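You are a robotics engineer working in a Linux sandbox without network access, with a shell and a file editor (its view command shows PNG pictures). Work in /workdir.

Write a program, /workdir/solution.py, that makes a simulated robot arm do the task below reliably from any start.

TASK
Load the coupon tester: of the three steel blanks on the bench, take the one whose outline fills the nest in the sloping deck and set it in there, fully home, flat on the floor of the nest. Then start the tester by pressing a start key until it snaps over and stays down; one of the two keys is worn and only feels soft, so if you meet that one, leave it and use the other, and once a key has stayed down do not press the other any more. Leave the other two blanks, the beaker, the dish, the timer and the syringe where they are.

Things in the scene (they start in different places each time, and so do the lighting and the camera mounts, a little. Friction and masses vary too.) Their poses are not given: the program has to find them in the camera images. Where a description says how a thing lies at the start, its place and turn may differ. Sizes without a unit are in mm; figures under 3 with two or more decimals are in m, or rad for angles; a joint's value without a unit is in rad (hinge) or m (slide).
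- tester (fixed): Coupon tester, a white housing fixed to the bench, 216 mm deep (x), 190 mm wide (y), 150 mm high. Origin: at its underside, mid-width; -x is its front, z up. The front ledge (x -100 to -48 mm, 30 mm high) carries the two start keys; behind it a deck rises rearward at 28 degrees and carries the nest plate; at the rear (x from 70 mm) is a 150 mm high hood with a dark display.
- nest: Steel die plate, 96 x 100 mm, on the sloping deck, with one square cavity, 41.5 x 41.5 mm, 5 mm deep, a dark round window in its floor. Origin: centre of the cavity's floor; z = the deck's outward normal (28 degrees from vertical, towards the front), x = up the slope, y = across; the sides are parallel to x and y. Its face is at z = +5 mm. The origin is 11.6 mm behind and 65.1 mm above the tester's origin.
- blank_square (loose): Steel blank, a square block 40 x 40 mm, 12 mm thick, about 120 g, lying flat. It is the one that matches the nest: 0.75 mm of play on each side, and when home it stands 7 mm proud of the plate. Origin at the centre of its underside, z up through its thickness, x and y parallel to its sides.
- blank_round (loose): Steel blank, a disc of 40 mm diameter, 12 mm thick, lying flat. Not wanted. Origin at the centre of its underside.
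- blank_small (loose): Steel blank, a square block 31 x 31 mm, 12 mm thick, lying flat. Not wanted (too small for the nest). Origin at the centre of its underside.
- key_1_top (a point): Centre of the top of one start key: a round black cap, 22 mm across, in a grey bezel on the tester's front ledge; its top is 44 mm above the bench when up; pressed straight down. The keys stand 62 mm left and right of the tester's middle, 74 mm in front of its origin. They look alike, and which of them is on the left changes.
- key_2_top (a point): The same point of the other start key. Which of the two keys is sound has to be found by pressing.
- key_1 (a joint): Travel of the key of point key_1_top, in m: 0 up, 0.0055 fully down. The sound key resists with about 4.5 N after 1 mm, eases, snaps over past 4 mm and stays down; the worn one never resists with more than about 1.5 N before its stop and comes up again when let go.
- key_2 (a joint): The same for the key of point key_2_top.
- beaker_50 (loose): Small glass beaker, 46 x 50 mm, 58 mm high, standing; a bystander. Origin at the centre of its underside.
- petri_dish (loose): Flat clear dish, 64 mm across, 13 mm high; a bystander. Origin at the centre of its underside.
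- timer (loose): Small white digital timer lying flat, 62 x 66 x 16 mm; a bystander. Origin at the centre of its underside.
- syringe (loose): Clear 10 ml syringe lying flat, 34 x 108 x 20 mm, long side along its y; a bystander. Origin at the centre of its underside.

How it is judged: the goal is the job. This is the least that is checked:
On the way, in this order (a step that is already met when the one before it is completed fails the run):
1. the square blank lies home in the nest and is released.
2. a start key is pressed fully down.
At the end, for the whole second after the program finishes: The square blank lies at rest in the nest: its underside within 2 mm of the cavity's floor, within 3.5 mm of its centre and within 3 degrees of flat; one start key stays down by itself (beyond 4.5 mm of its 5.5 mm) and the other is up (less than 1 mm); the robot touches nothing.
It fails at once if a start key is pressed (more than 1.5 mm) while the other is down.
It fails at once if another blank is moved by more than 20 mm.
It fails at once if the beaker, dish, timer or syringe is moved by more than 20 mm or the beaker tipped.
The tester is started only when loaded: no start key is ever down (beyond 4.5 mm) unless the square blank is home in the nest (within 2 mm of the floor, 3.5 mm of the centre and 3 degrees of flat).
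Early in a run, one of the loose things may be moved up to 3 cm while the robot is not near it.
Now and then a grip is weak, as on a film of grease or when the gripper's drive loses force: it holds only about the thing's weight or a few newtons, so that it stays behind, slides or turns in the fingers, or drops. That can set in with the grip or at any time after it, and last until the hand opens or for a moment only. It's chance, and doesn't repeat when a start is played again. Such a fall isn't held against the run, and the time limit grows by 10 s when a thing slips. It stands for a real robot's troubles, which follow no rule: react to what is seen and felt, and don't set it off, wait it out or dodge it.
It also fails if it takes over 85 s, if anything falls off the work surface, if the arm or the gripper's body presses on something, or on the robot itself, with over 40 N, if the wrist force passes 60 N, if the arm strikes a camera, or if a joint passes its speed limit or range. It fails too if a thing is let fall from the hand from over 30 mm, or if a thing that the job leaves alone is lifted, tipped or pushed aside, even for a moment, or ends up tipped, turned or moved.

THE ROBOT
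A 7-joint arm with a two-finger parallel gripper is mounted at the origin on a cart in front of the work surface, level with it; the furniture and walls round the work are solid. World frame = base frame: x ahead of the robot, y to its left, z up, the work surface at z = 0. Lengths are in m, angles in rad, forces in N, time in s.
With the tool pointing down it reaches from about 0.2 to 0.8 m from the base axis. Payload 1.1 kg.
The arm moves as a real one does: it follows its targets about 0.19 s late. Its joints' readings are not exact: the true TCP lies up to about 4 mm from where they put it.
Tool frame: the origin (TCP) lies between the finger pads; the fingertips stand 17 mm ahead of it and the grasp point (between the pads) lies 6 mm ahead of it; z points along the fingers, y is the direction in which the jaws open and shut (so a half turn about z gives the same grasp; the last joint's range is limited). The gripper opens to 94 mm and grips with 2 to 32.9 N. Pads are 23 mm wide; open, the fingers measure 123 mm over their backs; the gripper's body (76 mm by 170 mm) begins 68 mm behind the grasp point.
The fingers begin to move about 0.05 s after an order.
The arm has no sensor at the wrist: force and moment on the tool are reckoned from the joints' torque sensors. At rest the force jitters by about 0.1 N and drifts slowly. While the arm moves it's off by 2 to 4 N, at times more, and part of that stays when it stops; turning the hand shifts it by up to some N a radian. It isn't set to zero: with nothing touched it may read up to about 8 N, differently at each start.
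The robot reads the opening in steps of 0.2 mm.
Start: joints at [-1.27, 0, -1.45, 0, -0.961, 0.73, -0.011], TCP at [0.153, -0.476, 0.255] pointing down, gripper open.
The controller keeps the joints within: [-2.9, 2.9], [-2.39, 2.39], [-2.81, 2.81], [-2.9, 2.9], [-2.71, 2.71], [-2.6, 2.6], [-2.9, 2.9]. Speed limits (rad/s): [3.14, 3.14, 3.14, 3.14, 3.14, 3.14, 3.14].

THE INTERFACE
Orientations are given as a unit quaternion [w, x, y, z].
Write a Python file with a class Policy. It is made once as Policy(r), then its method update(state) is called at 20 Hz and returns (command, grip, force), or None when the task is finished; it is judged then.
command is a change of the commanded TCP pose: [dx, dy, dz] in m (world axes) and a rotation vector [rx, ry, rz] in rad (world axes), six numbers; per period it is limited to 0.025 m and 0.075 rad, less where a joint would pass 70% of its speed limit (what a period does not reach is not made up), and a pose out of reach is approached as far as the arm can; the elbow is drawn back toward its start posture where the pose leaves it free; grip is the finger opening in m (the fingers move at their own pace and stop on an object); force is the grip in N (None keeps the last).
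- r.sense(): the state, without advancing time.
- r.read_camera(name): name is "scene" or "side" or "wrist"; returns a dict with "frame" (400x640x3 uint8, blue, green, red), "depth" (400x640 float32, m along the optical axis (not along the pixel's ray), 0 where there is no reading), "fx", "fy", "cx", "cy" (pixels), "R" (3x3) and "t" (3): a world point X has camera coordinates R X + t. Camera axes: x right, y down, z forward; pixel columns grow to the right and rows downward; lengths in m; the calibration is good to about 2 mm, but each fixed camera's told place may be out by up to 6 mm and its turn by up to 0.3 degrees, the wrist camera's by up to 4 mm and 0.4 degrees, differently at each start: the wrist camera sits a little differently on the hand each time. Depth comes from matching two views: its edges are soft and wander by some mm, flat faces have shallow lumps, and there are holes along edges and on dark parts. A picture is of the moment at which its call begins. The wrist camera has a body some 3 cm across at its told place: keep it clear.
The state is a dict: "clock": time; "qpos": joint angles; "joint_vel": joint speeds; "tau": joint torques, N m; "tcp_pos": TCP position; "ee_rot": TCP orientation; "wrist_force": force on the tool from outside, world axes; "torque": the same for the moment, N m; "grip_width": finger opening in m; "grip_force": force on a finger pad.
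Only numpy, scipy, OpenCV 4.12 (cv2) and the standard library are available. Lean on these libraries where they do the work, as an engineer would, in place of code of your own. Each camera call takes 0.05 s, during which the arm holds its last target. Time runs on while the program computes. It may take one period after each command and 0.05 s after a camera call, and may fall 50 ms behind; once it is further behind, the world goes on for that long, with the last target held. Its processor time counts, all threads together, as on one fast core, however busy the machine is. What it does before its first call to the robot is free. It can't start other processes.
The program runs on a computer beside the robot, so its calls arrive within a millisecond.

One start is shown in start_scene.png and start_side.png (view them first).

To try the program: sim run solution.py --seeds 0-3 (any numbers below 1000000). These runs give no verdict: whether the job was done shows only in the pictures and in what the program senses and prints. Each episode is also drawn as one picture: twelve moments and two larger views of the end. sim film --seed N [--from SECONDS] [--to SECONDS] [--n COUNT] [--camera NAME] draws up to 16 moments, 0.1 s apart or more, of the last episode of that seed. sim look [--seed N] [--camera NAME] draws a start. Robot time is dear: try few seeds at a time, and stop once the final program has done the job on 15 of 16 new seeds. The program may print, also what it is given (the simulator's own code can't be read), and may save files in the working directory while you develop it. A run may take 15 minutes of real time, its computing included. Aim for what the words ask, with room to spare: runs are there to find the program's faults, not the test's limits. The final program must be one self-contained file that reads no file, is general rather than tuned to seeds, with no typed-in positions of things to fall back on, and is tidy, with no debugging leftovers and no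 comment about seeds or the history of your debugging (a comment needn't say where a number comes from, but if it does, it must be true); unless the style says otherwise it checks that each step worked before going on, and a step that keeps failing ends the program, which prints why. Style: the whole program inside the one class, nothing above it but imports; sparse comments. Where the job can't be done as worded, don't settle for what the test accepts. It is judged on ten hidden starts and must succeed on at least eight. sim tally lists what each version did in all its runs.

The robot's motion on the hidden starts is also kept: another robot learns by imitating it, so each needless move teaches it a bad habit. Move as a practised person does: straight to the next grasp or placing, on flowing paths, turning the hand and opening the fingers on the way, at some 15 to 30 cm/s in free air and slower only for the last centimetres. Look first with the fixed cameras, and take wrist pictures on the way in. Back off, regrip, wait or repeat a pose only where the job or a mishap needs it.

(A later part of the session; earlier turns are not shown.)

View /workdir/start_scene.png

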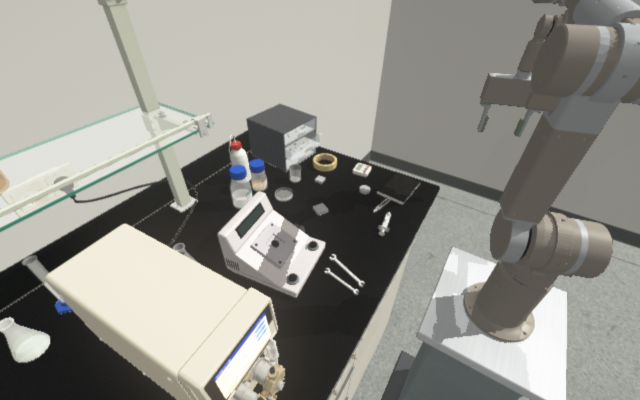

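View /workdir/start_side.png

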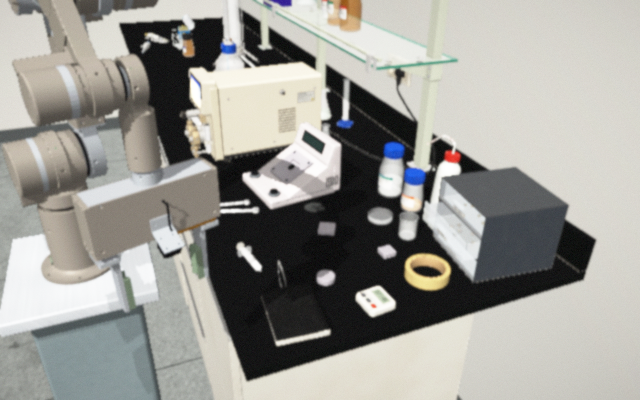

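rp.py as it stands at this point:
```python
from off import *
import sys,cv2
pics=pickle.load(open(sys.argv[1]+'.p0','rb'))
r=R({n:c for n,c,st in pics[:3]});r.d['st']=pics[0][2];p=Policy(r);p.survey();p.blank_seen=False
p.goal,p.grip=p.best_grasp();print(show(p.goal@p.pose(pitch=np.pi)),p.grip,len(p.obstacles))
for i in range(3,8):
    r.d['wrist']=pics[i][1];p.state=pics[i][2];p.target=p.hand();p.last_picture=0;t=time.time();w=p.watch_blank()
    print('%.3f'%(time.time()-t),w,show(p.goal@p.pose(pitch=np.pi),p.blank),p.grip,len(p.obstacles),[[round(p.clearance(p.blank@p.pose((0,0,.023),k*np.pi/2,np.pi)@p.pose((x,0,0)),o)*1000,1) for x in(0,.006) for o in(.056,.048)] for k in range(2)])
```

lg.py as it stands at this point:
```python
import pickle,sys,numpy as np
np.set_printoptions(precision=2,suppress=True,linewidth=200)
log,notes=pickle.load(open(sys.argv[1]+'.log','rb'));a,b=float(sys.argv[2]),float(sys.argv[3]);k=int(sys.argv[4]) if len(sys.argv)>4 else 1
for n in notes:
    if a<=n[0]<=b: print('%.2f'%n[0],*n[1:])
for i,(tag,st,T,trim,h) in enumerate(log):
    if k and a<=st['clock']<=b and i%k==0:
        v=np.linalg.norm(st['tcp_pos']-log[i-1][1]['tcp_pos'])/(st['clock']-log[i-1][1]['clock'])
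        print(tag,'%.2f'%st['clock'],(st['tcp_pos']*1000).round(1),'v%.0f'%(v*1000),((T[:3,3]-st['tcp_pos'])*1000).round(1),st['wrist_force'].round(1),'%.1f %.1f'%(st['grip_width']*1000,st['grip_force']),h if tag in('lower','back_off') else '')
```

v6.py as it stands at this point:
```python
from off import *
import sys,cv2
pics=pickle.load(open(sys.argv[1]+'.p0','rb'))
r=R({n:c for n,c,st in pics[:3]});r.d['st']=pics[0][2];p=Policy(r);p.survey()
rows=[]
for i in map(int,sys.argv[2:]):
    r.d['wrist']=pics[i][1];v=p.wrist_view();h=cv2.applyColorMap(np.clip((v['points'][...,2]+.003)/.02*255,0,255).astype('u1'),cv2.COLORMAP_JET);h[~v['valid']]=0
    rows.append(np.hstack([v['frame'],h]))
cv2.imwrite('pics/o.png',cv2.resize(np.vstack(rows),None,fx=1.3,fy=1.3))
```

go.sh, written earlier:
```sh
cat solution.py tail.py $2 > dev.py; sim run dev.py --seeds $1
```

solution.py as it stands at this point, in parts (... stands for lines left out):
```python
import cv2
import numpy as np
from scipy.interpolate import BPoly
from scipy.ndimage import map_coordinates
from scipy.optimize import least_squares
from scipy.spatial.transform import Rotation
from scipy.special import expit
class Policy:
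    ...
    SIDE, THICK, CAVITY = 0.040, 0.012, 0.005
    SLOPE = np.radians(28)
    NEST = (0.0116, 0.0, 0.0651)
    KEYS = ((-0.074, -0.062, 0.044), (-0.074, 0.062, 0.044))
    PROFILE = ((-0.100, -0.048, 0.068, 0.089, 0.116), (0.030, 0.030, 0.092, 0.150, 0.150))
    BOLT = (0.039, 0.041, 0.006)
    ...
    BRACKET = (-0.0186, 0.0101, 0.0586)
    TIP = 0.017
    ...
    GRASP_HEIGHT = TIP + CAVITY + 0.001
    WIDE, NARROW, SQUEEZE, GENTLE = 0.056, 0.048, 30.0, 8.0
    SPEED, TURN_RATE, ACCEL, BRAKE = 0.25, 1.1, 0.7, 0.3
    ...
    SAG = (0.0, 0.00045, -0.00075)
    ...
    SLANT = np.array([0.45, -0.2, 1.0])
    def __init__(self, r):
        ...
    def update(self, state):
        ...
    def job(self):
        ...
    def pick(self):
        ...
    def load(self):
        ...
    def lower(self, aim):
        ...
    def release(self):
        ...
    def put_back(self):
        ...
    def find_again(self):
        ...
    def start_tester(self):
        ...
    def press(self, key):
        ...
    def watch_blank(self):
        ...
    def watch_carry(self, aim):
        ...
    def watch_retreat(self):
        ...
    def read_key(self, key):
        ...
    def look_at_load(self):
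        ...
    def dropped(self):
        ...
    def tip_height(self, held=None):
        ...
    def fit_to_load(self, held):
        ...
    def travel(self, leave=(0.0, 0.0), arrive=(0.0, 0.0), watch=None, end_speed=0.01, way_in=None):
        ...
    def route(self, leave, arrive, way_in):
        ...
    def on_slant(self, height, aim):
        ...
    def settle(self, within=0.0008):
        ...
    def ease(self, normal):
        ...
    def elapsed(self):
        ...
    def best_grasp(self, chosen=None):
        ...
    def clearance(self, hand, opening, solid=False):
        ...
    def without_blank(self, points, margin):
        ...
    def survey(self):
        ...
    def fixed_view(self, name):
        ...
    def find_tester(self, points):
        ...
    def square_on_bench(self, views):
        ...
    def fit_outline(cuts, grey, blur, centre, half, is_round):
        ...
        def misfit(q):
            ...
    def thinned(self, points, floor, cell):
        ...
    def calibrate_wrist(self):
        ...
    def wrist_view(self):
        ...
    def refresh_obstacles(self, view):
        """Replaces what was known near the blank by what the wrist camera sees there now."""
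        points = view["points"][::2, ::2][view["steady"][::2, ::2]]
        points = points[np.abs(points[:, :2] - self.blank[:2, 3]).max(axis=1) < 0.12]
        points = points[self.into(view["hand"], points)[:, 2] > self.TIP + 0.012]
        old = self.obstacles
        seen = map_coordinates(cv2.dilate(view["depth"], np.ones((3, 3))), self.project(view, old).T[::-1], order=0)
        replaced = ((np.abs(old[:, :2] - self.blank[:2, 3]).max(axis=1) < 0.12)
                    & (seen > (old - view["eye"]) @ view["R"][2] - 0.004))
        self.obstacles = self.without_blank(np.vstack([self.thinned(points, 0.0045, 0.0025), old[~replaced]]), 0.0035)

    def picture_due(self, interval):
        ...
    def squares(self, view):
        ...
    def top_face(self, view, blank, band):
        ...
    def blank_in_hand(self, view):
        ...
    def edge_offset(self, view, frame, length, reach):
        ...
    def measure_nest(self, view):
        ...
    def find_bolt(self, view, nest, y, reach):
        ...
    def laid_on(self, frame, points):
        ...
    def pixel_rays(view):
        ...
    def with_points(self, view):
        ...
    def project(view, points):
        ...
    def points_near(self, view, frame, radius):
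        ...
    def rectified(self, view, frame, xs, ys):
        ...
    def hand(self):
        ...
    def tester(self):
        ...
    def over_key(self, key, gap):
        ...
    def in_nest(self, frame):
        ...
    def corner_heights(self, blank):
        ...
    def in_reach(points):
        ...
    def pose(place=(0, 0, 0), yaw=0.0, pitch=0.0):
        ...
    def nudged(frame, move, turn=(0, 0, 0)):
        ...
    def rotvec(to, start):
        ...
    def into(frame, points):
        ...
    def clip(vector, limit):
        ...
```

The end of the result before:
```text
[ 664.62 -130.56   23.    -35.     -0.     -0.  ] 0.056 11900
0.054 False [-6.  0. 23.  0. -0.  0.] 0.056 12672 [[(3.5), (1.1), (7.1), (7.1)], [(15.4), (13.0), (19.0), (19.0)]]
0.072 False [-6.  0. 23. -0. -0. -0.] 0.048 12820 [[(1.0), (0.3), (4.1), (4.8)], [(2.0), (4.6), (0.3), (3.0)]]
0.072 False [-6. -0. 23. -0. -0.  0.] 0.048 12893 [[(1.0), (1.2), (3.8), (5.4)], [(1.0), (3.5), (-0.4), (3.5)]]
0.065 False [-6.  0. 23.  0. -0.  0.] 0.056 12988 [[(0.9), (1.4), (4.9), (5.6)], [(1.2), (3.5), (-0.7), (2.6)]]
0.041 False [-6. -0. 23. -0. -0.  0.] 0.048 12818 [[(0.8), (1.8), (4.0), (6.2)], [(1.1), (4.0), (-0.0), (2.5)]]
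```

```bash
cd /workdir; cat >> rp.py <<'E'
    im=np.zeros((600,600,3),'u1');L=p.into(p.blank,p.obstacles);L=L[abs(L[:,:2]).max(1)<.12]
    for x,y,z in L[np.argsort(L[:,2])]: cv2.circle(im,(int(300-y*2500),int(300-x*2500)),2,cv2.applyColorMap(np.uint8([[min(z/.06,1)*255]]),cv2.COLORMAP_JET)[0,0].tolist(),-1)
    cv2.rectangle(im,(250,250),(350,350),(255,255,255))
    for s in(-1,1): cv2.rectangle(im,(300+s*70,271),(300+s*107,329),(255,255,255))
    ims=ims+[im] if i>3 else [im]
cv2.imwrite('pics/o.png',np.hstack([ims[0],ims[1],ims[-1]]))
E
python3 rp.py d/r19035_1346 >/dev/null
```

View /workdir/pics/o.png

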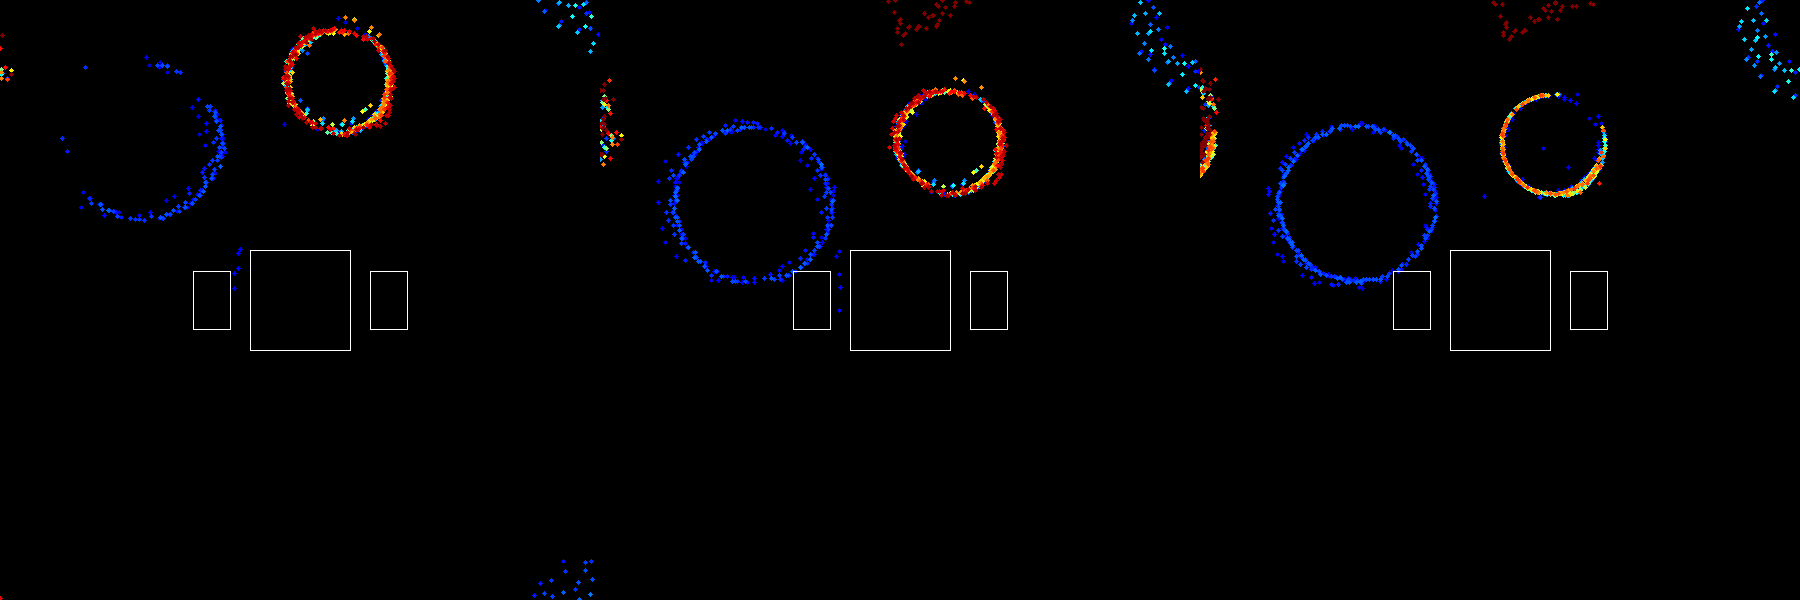

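```bash
cd /workdir; sed -i 's/old\[~replaced\]\]), 0.0035)/old[~replaced]]), 0.007)/' solution.py; sh go.sh 1-3 | tee d/out.txt; for n in $(grep -o 'd/r[0-9_]*' d/out.txt); do echo $n; python3 lg.py $n 0 30 | grep -E '^(lower|settle)' | cut -c1-170; done
```

```text
seed 1: ran (15.26 s, 0.11 s of it while the program computed)
  peaks (forces smoothed over 0.04 s; joint_speed as a share of its limit): {'wrist_N': 11.86, 'joint_speed': 0.29}
  printed:
    survey 0.26 [664.62, -130.56, 0.0, 55.0, 0.0, 0.0]
    0.0-4.2 pick True [686.31, -139.74, -0.77, -34.48, -0.22, -0.09] w 39.4 open 0.048 room 5.6 mount [-3.1, 1.2, -0.7]
    4.2-4.6 load False nest [606.86, 132.61, 65.1, 12.24, -28.0, 0.0] coarse [0.0, -0.0, -0.0, -0.0, 0.0, -0.0]
    Looking for the blank again.
    4.6-5.4 find_again None
    5.4-6.8 pick True [679.73, -141.46, -0.79, -34.72, -0.47, 0.12] w 39.4 open 0.056 room 8.8 mount [-3.1, 1.2, -0.7]
    8.9-10.7 lower None [-0.7, -0.03, -0.06, 0.02, -0.04, -0.02] held [4.57, -0.81, -23.56, 0.28, 0.29, 0.03] 6 8
       home check [0.02, -0.0, 0.04, 0.0, -0.08, -0.01]
    10.7-12.1 release True
    6.8-12.1 load True nest [604.65, 135.81, 65.46, 13.59, -28.25, -0.25] coarse [1.06, -3.62, -0.99, -1.19, 0.24, -0.38]
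    12.1-13.2 press True
    The tester is loaded and started.
    end 14.0 key_down True d/r19647_1505
seed 2: ran (12.53 s, 0.13 s of it while the program computed)
  peaks (forces smoothed over 0.04 s; joint_speed as a share of its limit): {'wrist_N': 9.6, 'joint_speed': 0.28}
  printed:
    survey 0.28 [593.05, -209.88, 0.0, 59.58, 0.0, 0.0]
    0.0-3.8 pick True [612.74, -206.86, -0.85, -28.05, -0.26, -0.04] w 39.6 open 0.056 room 7.4 mount [-0.1, 2.2, 0.8]
    6.2-7.9 lower None [-0.74, 0.67, 0.04, 0.32, -0.17, -0.09] held [4.61, -1.16, -23.5, 0.09, 0.0, -0.31] 5 9
       home check [0.03, 0.03, 0.07, -0.0, -0.13, 0.15]
    7.9-9.3 release True
    3.8-9.3 load True nest [596.78, 174.01, 65.2, -11.19, -28.42, -0.08] coarse [-2.86, 2.99, 1.43, -0.13, 0.42, 0.01]
    9.3-10.5 press True
    The tester is loaded and started.
    end 11.2 key_down True d/r19643_1506
seed 3: ran (12.66 s, 0.16 s of it while the program computed)
  peaks (forces smoothed over 0.04 s; joint_speed as a share of its limit): {'wrist_N': 13.74, 'joint_speed': 0.26}
  printed:
    survey 0.31 [599.34, -219.18, 0.0, 59.06, 0.0, 0.0]
    0.0-3.9 pick True [622.1, -231.94, -0.5, -29.9, -0.17, -0.15] w 39.4 open 0.056 room 10.1 mount [-0.2, -0.2, -2.3]
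    6.2-8.0 lower None [-0.59, 0.49, 0.02, 0.06, -0.03, 0.01] held [-1.58, -0.59, -23.77, -0.09, 0.13, 0.16] 5 8
       home check [0.04, 0.04, 0.21, -0.0, -0.19, 0.2]
    8.0-9.5 release True
    3.9-9.5 load True nest [562.91, 119.38, 65.57, 3.03, -28.58, -0.02] coarse [-0.6, -0.39, -0.21, 0.02, 0.58, 0.03]
    9.5-10.6 press True
    The tester is loaded and started.
    end 11.4 key_down True d/r19638_1507
seed 1 drawn, picture: /workdir/pics/film_11_1.png
seed 2 drawn, picture: /workdir/pics/film_11_2.png
seed 3 drawn, picture: /workdir/pics/film_11_3.png
3 run
d/r19647_1505
settle 3.76 [ 682.3 -136.5   26.6] v45 [-1.   0.2 -4.4] [ 1.2  1.5 -1.1] 48.1 0.0 
settle 3.81 [ 682.1 -136.4   25.1] v30 [-0.8  0.2 -2.9] [ 0.6  1.4 -0.3] 48.1 0.0 
settle 3.86 [ 681.9 -136.4   24.1] v20 [-0.6  0.1 -1.9] [1.1 0.5 0.5] 48.1 0.0 
settle 3.91 [ 681.9 -136.3   23.6] v10 [-0.6  0.1 -1.4] [1.  0.4 1.6] 48.1 0.0 
settle 3.96 [ 681.9 -136.3   23.3] v7 [-0.5 -0.  -1.1] [1.3 0.4 1.7] 48.1 0.0 
settle 4.01 [ 681.8 -136.3   23.1] v3 [-0.5  0.  -0.9] [0.9 0.5 1.3] 48.1 0.0 
settle 6.41 [ 674.7 -137.2   25.6] v35 [-0.1 -0.7 -3.5] [0.6 0.  1.5] 55.9 0.0 
settle 6.46 [ 674.8 -137.2   24.4] v24 [-0.2 -0.7 -2.3] [1.3 0.3 0.8] 55.9 0.0 
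settle 6.51 [ 674.9 -137.3   23.6] v16 [-0.3 -0.7 -1.5] [ 2.5 -0.6  1. ] 55.9 0.0 
settle 6.56 [ 674.9 -137.3   23.1] v10 [-0.3 -0.7 -1. ] [2.6 0.6 0.7] 55.9 0.0 
lower 8.86 [587.  125.  117.7] v101 [  0.    4.1 -12.8] [-0.5  1.7  1.9] 39.4 30.0 [10.46, -6.2, 29.09, -0.18, -0.06, -0.18]
lower 8.96 [586.9 126.5 112.8] v51 [  0.3   3.1 -10.6] [-1.3  2.1 -0.7] 39.4 30.0 [9.84, -5.62, 27.36, -0.12, -0.17, -0.28]
lower 9.01 [587.  127.2 111.6] v28 [  0.2   2.9 -11.8] [ 0.2  1.3 -0. ] 39.4 30.0 [9.57, -5.03, 26.17, 0.03, -0.27, -0.35]
lower 9.06 [587.5 127.7 109.9] v35 [ -0.2   2.8 -12.2] [0.1 1.7 1.3] 39.4 30.0 [9.3, -4.62, 24.5, 0.06, -0.32, -0.34]
lower 9.11 [587.9 127.8 107.6] v49 [ -0.6   3.  -11.4] [-1.6  0.3  1.3] 39.4 30.0 [8.57, -4.64, 22.17, 0.06, -0.3, -0.34]
lower 9.16 [588.  127.8 104.6] v59 [-0.6  3.3 -9.9] [0.  0.8 1.9] 39.4 30.0 [7.22, -4.65, 19.55, 0.14, -0.23, -0.34]
lower 9.21 [587.8 128.  101.7] v58 [-0.5  3.2 -8.1] [-0.6  2.1  1.6] 39.4 30.0 [5.75, -4.34, 17.04, 0.12, -0.15, -0.3]
lower 9.26 [587.6 128.7  99.2] v53 [-0.2  2.7 -6.5] [-1.   2.4  0.5] 39.4 30.0 [4.48, -3.56, 14.85, 0.08, -0.1, -0.23]
lower 9.31 [587.4 129.5  97.2] v44 [-0.1  2.4 -6. ] [-0.7  2.9  0.3] 39.4 30.0 [2.89, -2.23, 11.62, 0.13, 0.18, 0.2]
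lower 9.41 [587.4 130.6  94.4] v30 [-0.1  1.5 -3.9] [-0.6  1.6  0. ] 39.4 30.0 [2.44, -1.77, 10.52, 0.14, 0.18, 0.23]
lower 9.46 [587.5 131.1  93.6] v19 [-0.1  1.1 -3.7] [0.1 0.6 0.4] 39.4 30.0 [2.24, -1.31, 9.73, 0.16, 0.13, 0.24]
lower 9.51 [587.5 132.1  92.9] v25 [-0.2  0.1 -2.9] [-0.   1.   1.4] 39.4 30.0 [2.18, -0.31, 8.98, -0.01, 0.03, 0.28]
lower 9.56 [587.3 133.2  92.1] v27 [ 0.  -1.  -2.2] [-0.1  1.5  0.9] 39.4 30.0 [1.88, 0.78, 8.26, -0.14, -0.04, 0.32]
lower 9.61 [587.1 133.4  91.2] v18 [ 0.2 -1.2 -1.3] [-0.3  1.7  1.4] 39.4 30.0 [1.35, 1.06, 7.58, -0.14, -0.06, 0.28]
lower 9.66 [587.  133.3  90.6] v13 [ 0.3 -1.1 -0.7] [0.1 1.4 1.5] 39.4 30.0 [0.99, 0.89, 7.09, -0.09, -0.06, 0.2]
lower 9.71 [587.1 133.1  90.3] v8 [ 0.2 -0.9 -0.4] [0.3 2.3 1.2] 39.4 30.0 [0.84, 0.66, 6.81, -0.06, -0.07, 0.14]
lower 9.76 [587.2 132.9  90.2] v4 [ 0.1 -0.7 -0.3] [-0.5  2.2  1.6] 39.4 30.0 [0.88, 0.49, 6.68, -0.05, -0.09, 0.1]
lower 9.81 [587.3 132.8  90.2] v3 [ 0.  -0.6 -0.3] [-1.3  1.9  1.5] 39.4 30.0 [0.94, 0.35, 6.63, -0.04, -0.11, 0.08]
lower 9.86 [587.4 132.7  90.2] v3 [-0.1 -0.5 -0.3] [-1.3  1.8  0.9] 39.4 30.0 [0.98, 0.21, 6.61, -0.03, -0.12, 0.06]
lower 9.91 [587.4 132.6  90.2] v2 [-0.1 -0.3 -0.9] [-1.8  2.   0.8] 39.4 30.0 [1.03, 0.1, 6.59, -0.03, -0.13, 0.04]
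lower 9.96 [587.5 132.5  90.2] v1 [-0.1 -0.1 -1.4] [-1.6  1.7  0.5] 39.4 30.0 [1.03, 0.03, 6.57, -0.02, -0.13, 0.03]
lower 10.01 [587.5 132.5  90.2] v2 [ 0.  -0.  -1.9] [-1.6  1.8  0.3] 39.4 30.0 [1.08, -0.04, 6.55, -0.02, -0.14, 0.02]
lower 10.06 [587.6 132.4  90.1] v2 [ 0.2  0.1 -2.4] [-1.4  1.9  0.5] 39.4 30.0 [1.09, -0.12, 6.49, -0.02, -0.15, 0.01]
lower 10.11 [587.6 132.4  89.8] v6 [ 0.4  0.2 -2.6] [-1.6  1.7  1.1] 39.4 30.0 [0.99, -0.18, 6.22, -0.02, -0.15, 0.0]
lower 10.16 [587.6 132.3  89.2] v13 [ 0.7  0.3 -2.4] [-0.5  1.1  1.2] 39.4 30.0 [0.64, -0.24, 5.69, -0.03, -0.12, -0.0]
lower 10.21 [587.7 132.3  88.5] v13 [ 0.9  0.4 -2.2] [0.3 1.3 0.1] 39.4 30.0 [0.34, -0.25, 5.07, -0.03, -0.09, -0.01]
lower 10.26 [587.9 132.3  88. ] v12 [ 1.   0.5 -2.1] [-0.3  1.6  0.4] 39.4 30.0 [0.26, -0.29, 4.46, -0.03, -0.1, -0.01]
lower 10.31 [588.  132.3  87.4] v13 [ 1.1  0.5 -2. ] [-0.2  2.   0.3] 39.4 30.0 [0.12, -0.31, 3.85, -0.03, -0.09, -0.01]
lower 10.36 [588.1 132.3  86.7] v13 [ 1.2  0.5 -1.9] [-0.3  1.6  0.6] 39.4 30.0 [-0.1, -0.32, 3.22, -0.03, -0.07, -0.01]
lower 10.41 [588.3 132.4  86.1] v12 [ 1.3  0.6 -1.7] [-0.4  1.4  1.2] 39.4 30.0 [-0.24, -0.34, 2.62, -0.03, -0.06, -0.02]
lower 10.46 [588.5 132.4  85.5] v13 [ 1.4  0.6 -1.6] [0.1 2.3 1.4] 39.4 30.0 [-0.42, -0.35, 1.99, -0.03, -0.05, -0.02]
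lower 10.51 [588.6 132.4  84.9] v12 [ 1.5  0.7 -1.5] [0.3 2.9 1.6] 39.4 30.0 [-0.58, -0.36, 1.4, -0.03, -0.03, -0.02]
lower 10.56 [588.8 132.4  84.3] v13 [ 1.4  0.6 -1. ] [-0.3  2.7  0.9] 39.4 30.0 [-0.72, -0.37, 0.78, -0.03, -0.03, -0.02]
lower 10.61 [589.  132.7  83.7] v13 [0.7 0.3 0.4] [0.8 2.1 0.1] 39.4 30.0 [-0.75, -0.17, 0.19, -0.01, -0.04, -0.01]
d/r19643_1506
settle 3.38 [ 607.4 -204.2   25.5] v35 [-0.1  0.2 -3.4] [ 1.4 -0.2 -0.9] 55.9 0.0 
settle 3.43 [ 607.6 -203.9   24.3] v24 [-0.2 -0.1 -2.2] [ 0.6 -0.6 -1. ] 55.9 0.0 
settle 3.48 [ 607.7 -203.7   23.6] v16 [-0.3 -0.3 -1.5] [ 0.3 -0.9 -0.3] 55.9 0.0 
settle 3.53 [ 607.8 -203.5   23.2] v9 [-0.4 -0.4 -1. ] [ 0.4 -1.6 -0.3] 55.9 0.0 
settle 3.58 [ 607.8 -203.4   22.9] v6 [-0.5 -0.6 -0.8] [ 0.4 -1.2  0.5] 55.9 0.0 
lower 6.23 [576.9 172.7 121.8] v100 [  1.3   2.5 -14.3] [ 0.8 -0.1 -1.8] 39.6 30.0 [13.99, -6.22, 35.46, -0.32, -0.1, 0.08]
lower 6.28 [577.2 173.2 118. ] v78 [  1.5   2.9 -15.9] [-0.4 -0.7 -2.7] 39.6 30.0 [11.19, -5.06, 29.14, -0.16, -0.02, 0.13]
lower 6.38 [577.9 174.2 112.3] v58 [  1.1   2.3 -12.7] [-0.8  0.2 -2. ] 39.6 30.0 [10.16, -4.5, 26.76, -0.11, -0.02, 0.12]
lower 6.43 [578.2 174.6 110.2] v45 [  1.    2.2 -12.5] [-1.3  0.2 -1.3] 39.6 30.0 [9.29, -4.05, 24.77, -0.11, -0.03, 0.11]
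lower 6.48 [578.7 175.2 107.7] v51 [  0.7   1.9 -11.7] [-1.9 -0.1 -2.2] 39.6 30.0 [8.51, -3.38, 22.47, -0.1, -0.1, 0.1]
lower 6.53 [579.  175.8 104.9] v58 [  0.5   1.5 -10.3] [-0.  -0.2 -0.9] 39.6 30.0 [7.39, -2.76, 19.9, -0.07, -0.13, 0.07]
lower 6.58 [579.1 176.2 102. ] v59 [ 0.5  1.3 -8.4] [-0.6  0.5 -1.9] 39.6 30.0 [5.96, -2.34, 17.34, -0.04, -0.11, 0.03]
lower 6.63 [579.  176.6  99.4] v53 [ 0.7  1.1 -6.7] [-1.1  0.5 -1.1] 39.6 30.0 [4.63, -2.02, 15.08, -0.02, -0.08, 0.0]
lower 6.68 [579.1 176.9  97.3] v42 [ 0.4  1.2 -6.3] [-0.2 -0.1 -2.4] 39.6 30.0 [3.37, -1.55, 11.74, 0.01, -0.08, -0.25]
lower 6.78 [579.4 177.4  94.4] v29 [ 0.2  0.8 -4.1] [ 0.7 -0.4 -2.1] 39.6 30.0 [2.88, -1.29, 10.61, 0.02, -0.09, -0.25]
lower 6.83 [579.6 177.6  93.6] v18 [ 0.   0.7 -3.8] [-0.1 -0.2 -1.1] 39.6 30.0 [2.6, -1.05, 9.8, 0.02, -0.11, -0.22]
lower 6.88 [579.7 178.   92.8] v18 [-0.   0.4 -3.6] [ 0.6  0.8 -1.2] 39.6 30.0 [2.29, -0.62, 9.08, 0.04, -0.13, -0.14]
lower 6.93 [579.7 178.2  92. ] v17 [ 0.   0.2 -3.4] [-0.7  0.5 -1.7] 39.6 30.0 [1.87, -0.33, 8.4, 0.05, -0.14, -0.09]
lower 6.98 [579.7 178.4  91.2] v16 [ 0.3 -0.  -3.2] [-0.6  0.2 -1. ] 39.6 30.0 [1.44, -0.14, 7.75, 0.06, -0.14, -0.05]
lower 7.03 [579.7 178.6  90.5] v15 [ 0.3 -0.2 -2.4] [-1.1 -0.1 -0.9] 39.6 30.0 [1.05, 0.04, 7.13, 0.05, -0.14, -0.02]
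lower 7.08 [579.7 178.7  89.8] v15 [ 0.3 -0.3 -1.7] [-1.3 -0.6 -1.9] 39.6 30.0 [0.69, 0.19, 6.51, 0.04, -0.12, -0.0]
lower 7.13 [579.7 178.9  89.1] v13 [ 0.3 -0.5 -1.1] [-0.9  0.2 -1.3] 39.6 30.0 [0.38, 0.35, 5.94, 0.04, -0.11, 0.01]
lower 7.18 [579.7 179.   88.6] v10 [ 0.3 -0.6 -0.6] [-1.7  0.4 -0.7] 39.6 30.0 [0.14, 0.45, 5.51, 0.03, -0.1, 0.02]
lower 7.23 [579.7 179.   88.3] v6 [ 0.5 -0.7 -0.8] [-2.   0.2 -1.1] 39.6 30.0 [-0.01, 0.5, 5.24, 0.03, -0.09, 0.02]
lower 7.28 [579.8 179.1  88.2] v3 [ 0.7 -0.8 -1.1] [-2.2  0.4 -0.9] 39.6 30.0 [-0.05, 0.57, 5.12, 0.03, -0.09, 0.03]
lower 7.33 [579.8 179.1  88.1] v2 [ 1.  -0.9 -1.5] [-2.1  0.6 -1.3] 39.6 30.0 [-0.07, 0.61, 5.03, 0.03, -0.09, 0.03]
lower 7.38 [579.9 179.2  88. ] v3 [ 1.1 -1.  -1.9] [-2.6  0.8  0.6] 39.6 30.0 [-0.09, 0.69, 4.9, 0.03, -0.09, 0.04]
lower 7.43 [579.9 179.1  87.6] v7 [ 1.4 -0.9 -2. ] [-1.5  0.4 -1.6] 39.6 30.0 [-0.24, 0.55, 4.59, 0.05, -0.08, 0.01]
lower 7.48 [580.  179.1  87.2] v10 [ 1.5 -1.  -2. ] [-2.2  0.5 -2.1] 39.6 30.0 [-0.31, 0.59, 4.11, 0.09, -0.09, 0.01]
lower 7.53 [580.1 179.   86.6] v12 [ 1.7 -1.  -1.9] [-1.3 -0.9 -1.5] 39.6 30.0 [-0.54, 0.59, 3.53, 0.13, -0.08, -0.01]
lower 7.58 [580.2 179.   86. ] v12 [ 1.8 -1.  -1.8] [-1.2 -1.5 -0.4] 39.6 30.0 [-0.7, 0.6, 2.96, 0.14, -0.07, -0.02]
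lower 7.63 [580.5 179.   85.5] v11 [ 1.8 -1.1 -1.8] [-1.1 -2.1 -0.7] 39.6 30.0 [-0.7, 0.62, 2.44, 0.17, -0.09, -0.03]
lower 7.68 [580.7 179.   85.1] v10 [ 1.9 -1.1 -1.9] [-0.4 -3.6 -0.4] 39.6 30.0 [-0.73, 0.64, 1.92, 0.2, -0.11, -0.04]
lower 7.73 [580.9 178.9  84.6] v10 [ 1.7 -1.1 -1.5] [ 0.6 -4.  -0. ] 39.6 30.0 [-0.75, 0.65, 1.41, 0.24, -0.12, -0.06]
lower 7.78 [581.1 178.9  84.2] v10 [ 1.5 -1.1 -1.1] [ 0.6 -4.6  0.8] 39.6 30.0 [-0.77, 0.67, 0.93, 0.26, -0.13, -0.07]
lower 7.83 [581.3 178.9  83.7] v9 [ 1.4 -1.  -0.8] [ 1.6 -5.5  1.5] 39.6 30.0 [-0.79, 0.67, 0.46, 0.29, -0.15, -0.08]
lower 7.88 [581.5 178.8  83.4] v7 [ 0.7 -0.9  0.5] [ 0.2 -6.3  3.5] 39.6 30.0 [-0.79, 0.66, 0.12, 0.31, -0.16, -0.09]
d/r19638_1507
settle 3.41 [ 622.5 -231.8   26.3] v38 [-0.4 -0.1 -3.8] [-0.2 -0.4  1.5] 55.9 0.0 
settle 3.46 [ 622.5 -231.8   25. ] v25 [-0.4 -0.1 -2.5] [ 0.1 -0.1  1.8] 55.9 0.0 
settle 3.51 [ 622.5 -231.8   24.2] v16 [-0.4 -0.1 -1.7] [ 1.  -0.3  1.8] 55.9 0.0 
settle 3.56 [ 622.5 -231.8   23.7] v10 [-0.4 -0.  -1.2] [0.3 0.3 1.9] 55.9 0.0 
settle 3.61 [ 622.5 -231.8   23.4] v5 [-0.4 -0.  -0.9] [0.1 0.5 1.6] 55.9 0.0 
lower 6.21 [548.5 113.2 120.2] v97 [  1.1   3.  -11.8] [-0.3 -1.4  0.1] 39.4 30.0 [9.97, -5.65, 28.42, -0.0, -0.54, -0.44]
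lower 6.31 [548.5 113.8 115.7] v46 [  1.2   2.9 -10. ] [ 0.5 -0.   1.1] 39.4 30.0 [9.36, -5.48, 26.92, 0.02, -0.49, -0.44]
lower 6.36 [549.  114.1 114.7] v23 [  0.9   3.1 -11.4] [-0.3  0.1  0.4] 39.4 30.0 [9.32, -5.27, 25.81, 0.09, -0.49, -0.42]
lower 6.41 [549.5 114.5 113. ] v37 [  0.5   3.  -11.6] [-0.6 -0.2  1.6] 39.4 30.0 [8.94, -4.84, 24.06, 0.22, -0.45, -0.38]
lower 6.46 [549.8 115.4 110.6] v51 [  0.3   2.4 -10.9] [0.1 0.1 1.6] 39.4 30.0 [8.13, -3.89, 21.81, 0.21, -0.37, -0.28]
lower 6.51 [550.3 116.3 108.4] v50 [ -0.1   1.7 -10. ] [-0.4 -0.   1.8] 39.4 30.0 [7.51, -2.97, 19.58, 0.17, -0.32, -0.17]
lower 6.56 [550.6 116.8 105.8] v51 [-0.3  1.5 -8.6] [-0.8  0.1  1.6] 39.4 30.0 [6.55, -2.5, 17.25, 0.18, -0.27, -0.12]
lower 6.61 [550.5 116.9 103.4] v50 [-0.2  1.5 -7. ] [0.5 1.  1.3] 39.4 30.0 [5.27, -2.34, 15.09, 0.21, -0.19, -0.11]
lower 6.66 [550.3 117.  101.2] v44 [ 0.   1.7 -6.7] [-0.4  0.   1.4] 39.4 30.0 [3.32, -2.02, 11.98, 0.05, 0.25, 0.18]
lower 6.76 [550.3 117.3  98.1] v30 [ 0.   1.6 -4.3] [ 0.1 -0.1  0.8] 39.4 30.0 [2.72, -1.89, 10.81, -0.01, 0.27, 0.19]
lower 6.81 [550.4 117.6  97.2] v20 [-0.   1.4 -3.9] [-1.2 -0.4  0.4] 39.4 30.0 [2.37, -1.55, 9.95, -0.15, 0.24, 0.22]
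lower 6.86 [550.3 118.8  96.3] v30 [ 0.1  0.2 -3. ] [-1.1  0.2 -0.2] 39.4 30.0 [1.94, -0.34, 9.12, -0.31, 0.16, 0.31]
lower 6.91 [550.2 119.3  95.3] v23 [ 0.2 -0.3 -2. ] [-0.6  0.   0.2] 39.4 30.0 [1.4, 0.19, 8.29, -0.3, 0.09, 0.28]
lower 6.96 [550.1 119.3  94.4] v17 [ 0.3 -0.3 -1.1] [-1.1 -0.4 -0.3] 39.4 30.0 [0.95, 0.14, 7.58, -0.21, 0.04, 0.19]
lower 7.01 [550.1 119.3  93.8] v11 [ 0.3 -0.3 -0.6] [-0.9 -0.8  0.6] 39.4 30.0 [0.68, 0.08, 7.08, -0.14, 0.0, 0.13]
lower 7.06 [550.2 119.3  93.5] v6 [ 0.2 -0.4 -0.3] [-0.5 -1.2  0.9] 39.4 30.0 [0.6, 0.11, 6.8, -0.11, -0.03, 0.09]
lower 7.11 [550.3 119.4  93.5] v3 [ 0.1 -0.4 -0.2] [-0.9 -1.6  0.9] 39.4 30.0 [0.67, 0.14, 6.68, -0.08, -0.06, 0.08]
lower 7.16 [550.4 119.4  93.4] v2 [ 0.  -0.4 -0.2] [-0.6 -1.3  0.8] 39.4 30.0 [0.75, 0.13, 6.62, -0.07, -0.08, 0.06]
lower 7.21 [550.4 119.3  93.5] v2 [ 0.  -0.2 -0.8] [-0.2 -0.9  0.8] 39.4 30.0 [0.83, 0.08, 6.6, -0.05, -0.1, 0.05]
lower 7.26 [550.5 119.3  93.5] v2 [-0.  -0.1 -1.4] [-0.2 -1.3  0.5] 39.4 30.0 [0.9, 0.03, 6.59, -0.04, -0.11, 0.04]
lower 7.31 [550.6 119.3  93.5] v1 [ 0.2 -0.  -1.9] [-0.6 -1.2  0.1] 39.4 30.0 [0.95, 0.01, 6.57, -0.03, -0.12, 0.03]
lower 7.36 [550.6 119.3  93.5] v2 [ 0.4 -0.  -2.4] [-0.8 -1.2  0.2] 39.4 30.0 [0.99, -0.0, 6.51, -0.03, -0.14, 0.03]
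lower 7.41 [550.7 119.3  93.1] v7 [ 0.6 -0.  -2.5] [-0.7 -0.5  0.2] 39.4 30.0 [0.87, -0.0, 6.2, -0.03, -0.13, 0.02]
lower 7.46 [550.7 119.3  92.5] v12 [ 0.8 -0.  -2.4] [-1.3 -0.6 -0.1] 39.4 30.0 [0.62, 0.03, 5.66, -0.02, -0.12, 0.01]
lower 7.51 [550.8 119.3  91.9] v12 [ 0.9 -0.1 -2.3] [-0.6 -0.8 -0.5] 39.4 30.0 [0.45, 0.05, 5.07, -0.01, -0.11, 0.01]
lower 7.56 [551.  119.3  91.3] v12 [ 1.1 -0.1 -2.2] [-0.1 -0.7 -0. ] 39.4 30.0 [0.26, 0.06, 4.47, -0.0, -0.1, 0.0]
lower 7.61 [551.2 119.4  90.8] v12 [ 1.1 -0.1 -2.1] [-0.1 -0.8  0.6] 39.4 30.0 [0.18, 0.12, 3.89, 0.0, -0.09, 0.0]
lower 7.66 [551.3 119.5  90.2] v12 [ 1.2 -0.2 -2. ] [ 0.1 -0.2  0.8] 39.4 30.0 [0.05, 0.17, 3.31, 0.01, -0.08, 0.0]
lower 7.71 [551.5 119.5  89.6] v12 [ 1.3 -0.2 -1.9] [-0.1  0.2  1.1] 39.4 30.0 [-0.08, 0.23, 2.72, 0.02, -0.07, 0.01]
lower 7.76 [551.7 119.6  89.1] v12 [ 1.4 -0.3 -1.8] [-0.6  0.2  0.4] 39.4 30.0 [-0.2, 0.29, 2.14, 0.03, -0.07, 0.01]
lower 7.81 [551.8 119.7  88.5] v12 [ 1.5 -0.3 -1.8] [-0.4 -0.   0. ] 39.4 30.0 [-0.3, 0.34, 1.56, 0.04, -0.06, 0.01]
lower 7.86 [552.  119.7  87.9] v12 [ 1.4 -0.4 -1.3] [-0.4 -0.   0.3] 39.4 30.0 [-0.45, 0.41, 0.98, 0.05, -0.05, 0.01]
lower 7.91 [552.2 119.8  87.3] v12 [ 1.3 -0.5 -0.8] [-0.2 -0.6  0.1] 39.4 30.0 [-0.58, 0.49, 0.39, 0.06, -0.04, 0.01]
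lower 7.96 [552.3 119.8  87. ] v7 [ 0.7 -0.5  0.4] [-7.4 -0.8 11.6] 39.4 30.0 [-0.62, 0.5, 0.03, 0.06, -0.03, 0.01]
```

```bash
cd /workdir; python3 lg.py d/r19647_1505 3.9 6.0 | cut -c1-150; python3 lg.py d/r19643_1506 0 4 0;  python3 lg.py d/r19638_1507 0 4 0; python3 v6.py d/r19643_1506 3 6 8
```

View /workdir/pics/o.png

```text
4.21 load [4.65, -0.79, -23.76, 0.47, 0.0, -0.12] [606.86, 132.61, 65.1, 12.24, -28.0, 0.0]
5.36 sq [[679.73, -141.46, -0.76, -34.72, 0.09, 0.11]]
5.61 sq [[679.6, -141.35, -0.73, -35.03, 0.09, -0.27]]
5.86 sq [[679.73, -141.46, -0.79, -34.72, -0.47, 0.12]]
settle 3.91 [ 681.9 -136.3   23.6] v10 [-0.6  0.1 -1.4] [1.  0.4 1.6] 48.1 0.0 
settle 3.96 [ 681.9 -136.3   23.3] v7 [-0.5 -0.  -1.1] [1.3 0.4 1.7] 48.1 0.0 
settle 4.01 [ 681.8 -136.3   23.1] v3 [-0.5  0.  -0.9] [0.9 0.5 1.3] 48.1 0.0 
pick 4.06 [ 681.9 -136.3   23. ] v2 [-0.5 -0.  -0.8] [0.9 0.5 1.1] 48.1 0.0 
pick 4.11 [ 681.9 -136.2   22.9] v2 [-0.6 -0.  -0.7] [1.4 0.9 0.7] 48.1 0.0 
pick 4.16 [ 681.9 -136.3   22.8] v2 [-0.6 -0.  -0.6] [1.  0.6 0.8] 43.5 0.0 
load 4.21 [ 681.9 -136.3   22.8] v2 [-0.4  0.4  6.7] [1.  0.2 1.2] 39.4 30.0 
load 4.31 [ 681.9 -136.3   22.7] v0 [-0.4  0.5 12. ] [1.  0.6 1.3] 39.4 30.0 
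load 4.36 [ 681.9 -136.3   22.7] v0 [-0.4  0.9 19.1] [1.  0.8 1.2] 39.4 30.0 
load 4.41 [ 681.8 -136.3   22.7] v1 [-0.9  2.3 27.7] [2.  0.3 0.6] 39.9 12.6 
load 4.46 [ 680.2 -136.    22.7] v33 [-0.5  5.2 37.7] [ 2.9 -1.1  0.4] 39.9 5.5 
load 4.51 [ 677.2 -135.4   24.1] v67 [ 0.4 10.1 47.1] [ 2.4 -1.  -3.6] 39.9 5.0 
find_again 4.56 [ 675.9 -134.8   29.1] v105 [ 1.7  9.5 43.8] [ 1.6 -0.4 -3.6] 31.8 0.0 
find_again 4.61 [ 676.1 -133.6   37.9] v177 [ 1.4  8.3 38.6] [ 0.7 -0.9 -2. ] 12.9 0.0 
find_again 4.66 [ 677.4 -131.6   49.6] v240 [ 0.1  6.3 32.1] [ 0.5  0.1 -2.6] 4.6 0.0 
find_again 4.71 [ 679.1 -129.6   61.1] v236 [-1.8  4.4 27.6] [ 2.3  0.6 -3.1] 1.5 0.0 
find_again 4.76 [ 679.7 -128.1   69.8] v176 [-2.5  2.8 25.3] [ 1.1 -0.1 -0.1] 0.5 0.0 
find_again 4.81 [ 678.9 -127.    75.6] v119 [-1.8  1.  25. ] [ 2.4  0.2 -1.2] 0.5 0.0 
find_again 4.86 [ 677.3 -126.3   80. ] v96 [-0.4 -0.9 25.4] [ 2.3 -1.  -2.4] 0.5 0.0 
find_again 4.91 [ 676.3 -126.1   84.9] v100 [ 0.4 -2.5 24.5] [ 0.6 -0.7 -3.2] 0.5 0.0 
find_again 4.96 [ 676.1 -126.    90.5] v111 [ 0.4 -3.9 22.2] [ 1.5 -0.6 -3.1] 0.5 0.0 
find_again 5.01 [ 676.4 -126.1   96.3] v116 [-0.1 -5.2 18.9] [ 1.6  0.1 -2.3] 0.5 0.0 
find_again 5.06 [ 677.  -125.8  101.6] v108 [-0.8 -6.7 15.4] [ 0.5  0.1 -2.7] 0.5 0.0 
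find_again 5.11 [ 677.4 -125.6  106.2] v93 [-1.4 -7.8 12.1] [ 1.2  0.6 -0.9] 0.5 0.0 
find_again 5.16 [ 677.7 -125.6  110. ] v75 [-1.7 -8.5  9.2] [ 0.8  0.5 -1. ] 0.5 0.0 
find_again 5.21 [ 677.7 -125.8  112.8] v58 [-1.8 -8.6  6.8] [ 2.1  0.9 -1.7] 0.5 0.0 
find_again 5.26 [ 677.5 -127.   115. ] v49 [-1.6 -7.8  5. ] [ 1.4  1.3 -2.1] 0.5 0.0 
find_again 5.31 [ 677.2 -128.5  116.6] v45 [-1.3 -6.3  3.4] [ 1.5  1.7 -1.5] 0.5 0.0 
pick 5.36 [ 676.8 -130.1  117.7] v40 [-1.2 -5.5 -4.7] [ 1.5  0.5 -1.6] 0.5 0.0 
pick 5.46 [ 676.3 -132.6  119.1] v28 [ -0.8  -3.6 -11.2] [ 1.1  0.5 -0.9] 0.5 0.0 
pick 5.51 [ 676.1 -133.4  119.2] v17 [ -0.8  -3.3 -18.3] [ 1.2  1.1 -1.2] 4.9 0.0 
pick 5.56 [ 676.  -134.2  119.2] v16 [ -0.9  -3.1 -27.1] [ 1.5  1.5 -0.8] 13.1 0.0 
pick 5.61 [ 677.  -135.2  119. ] v28 [ -2.1  -2.7 -44.6] [ 0.2  1.7 -0.7] 22.6 0.0 
pick 5.71 [ 678.4 -136.8  112.7] v67 [ -3.6  -1.2 -46.4] [ 1.6 -0.5  0.6] 42.8 0.0 
pick 5.76 [ 678.1 -137.2  106.2] v132 [ -3.3  -0.8 -47.2] [ 1.8 -0.5  2.2] 51.0 0.0 
pick 5.81 [ 677.9 -137.6   97. ] v184 [ -3.1  -0.4 -44.6] [ 1.1 -0.7  0.9] 54.2 0.0 
pick 5.86 [ 677.1 -137.7   86. ] v219 [ -2.4  -0.3 -43.8] [ 1.2 -0.8  1. ] 55.4 0.0 
pick 5.96 [ 674.8 -137.3   65.5] v206 [ -0.1  -0.7 -28.1] [ 0.5 -0.5 -0.1] 55.9 0.0 
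1.83 sq [[609.8, -208.76, -1.4, -28.57, -0.01, -0.63]]
2.08 sq [[610.53, -208.13, -1.08, -28.66, 0.02, -0.55]]
2.33 sq [[611.63, -208.31, -0.94, -28.63, -0.42, -0.8]]
2.58 sq [[612.39, -207.46, -0.9, -29.12, -0.66, -0.26]]
2.83 sq [[612.74, -206.86, -0.85, -28.05, -0.26, -0.04]]
3.83 load [4.6, -1.19, -23.53, 0.2, 0.1, -0.33] [594.23, 177.56, 65.1, -11.35, -28.0, 0.0]
1.86 sq [[619.97, -232.69, 0.34, -29.67, 0.25, 0.0]]
2.16 sq [[621.14, -232.6, 0.02, -29.69, -0.04, -0.42]]
2.41 sq [[621.66, -232.18, -0.28, -29.66, -0.32, 0.35]]
2.66 sq [[622.1, -231.94, -0.5, -29.9, -0.17, -0.15]]
2.91 sq []
2.91 top [-0.0, 0.09, -0.21, 0.0, 0.01, 0.43]
3.86 load [-1.55, -0.54, -23.78, -0.13, 0.32, 0.33] [562.5, 118.96, 65.1, 3.05, -28.0, 0.0]
```

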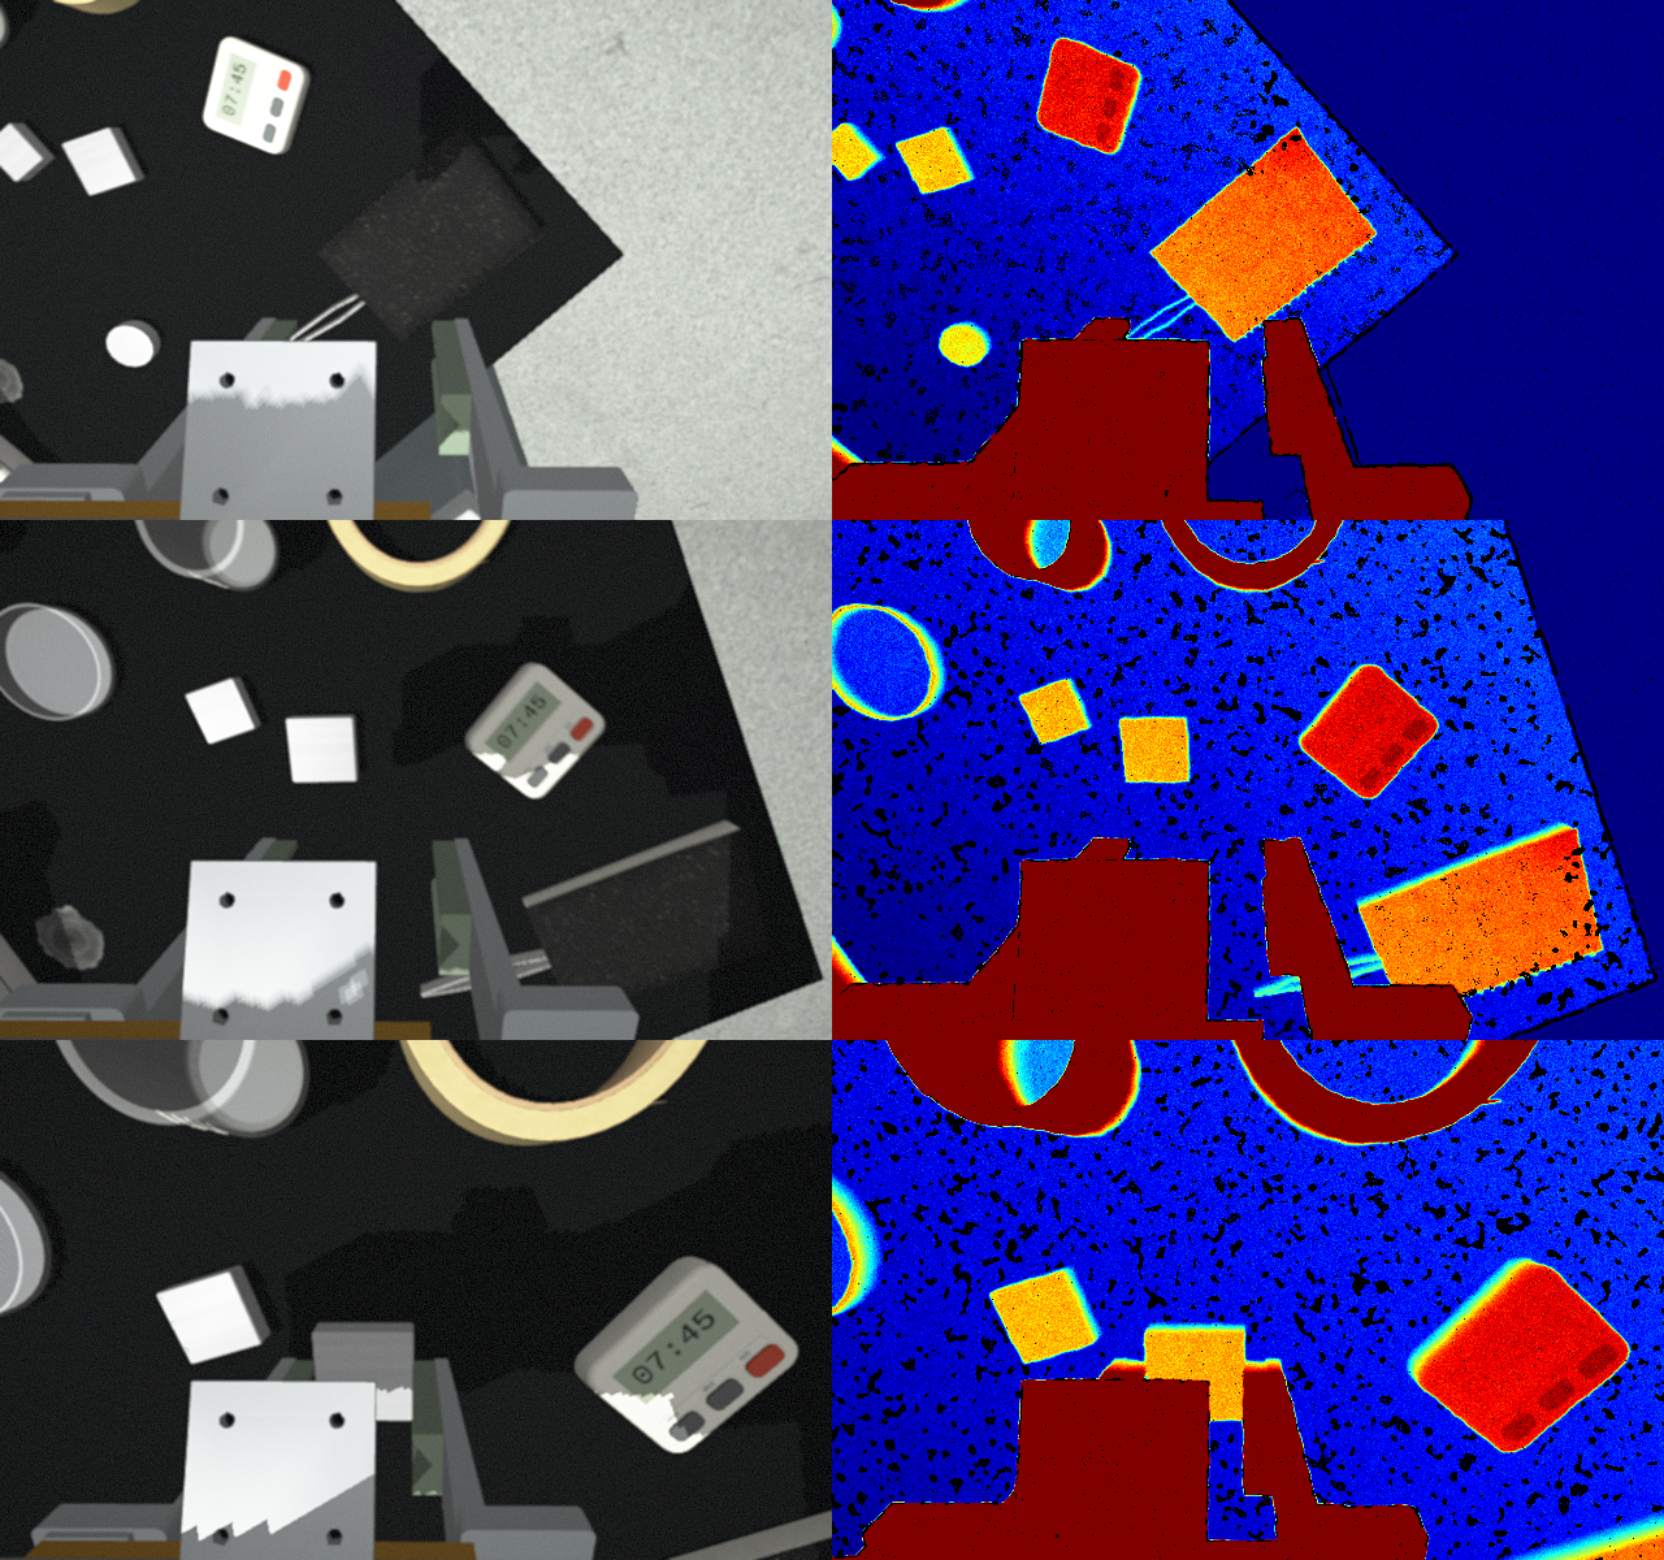

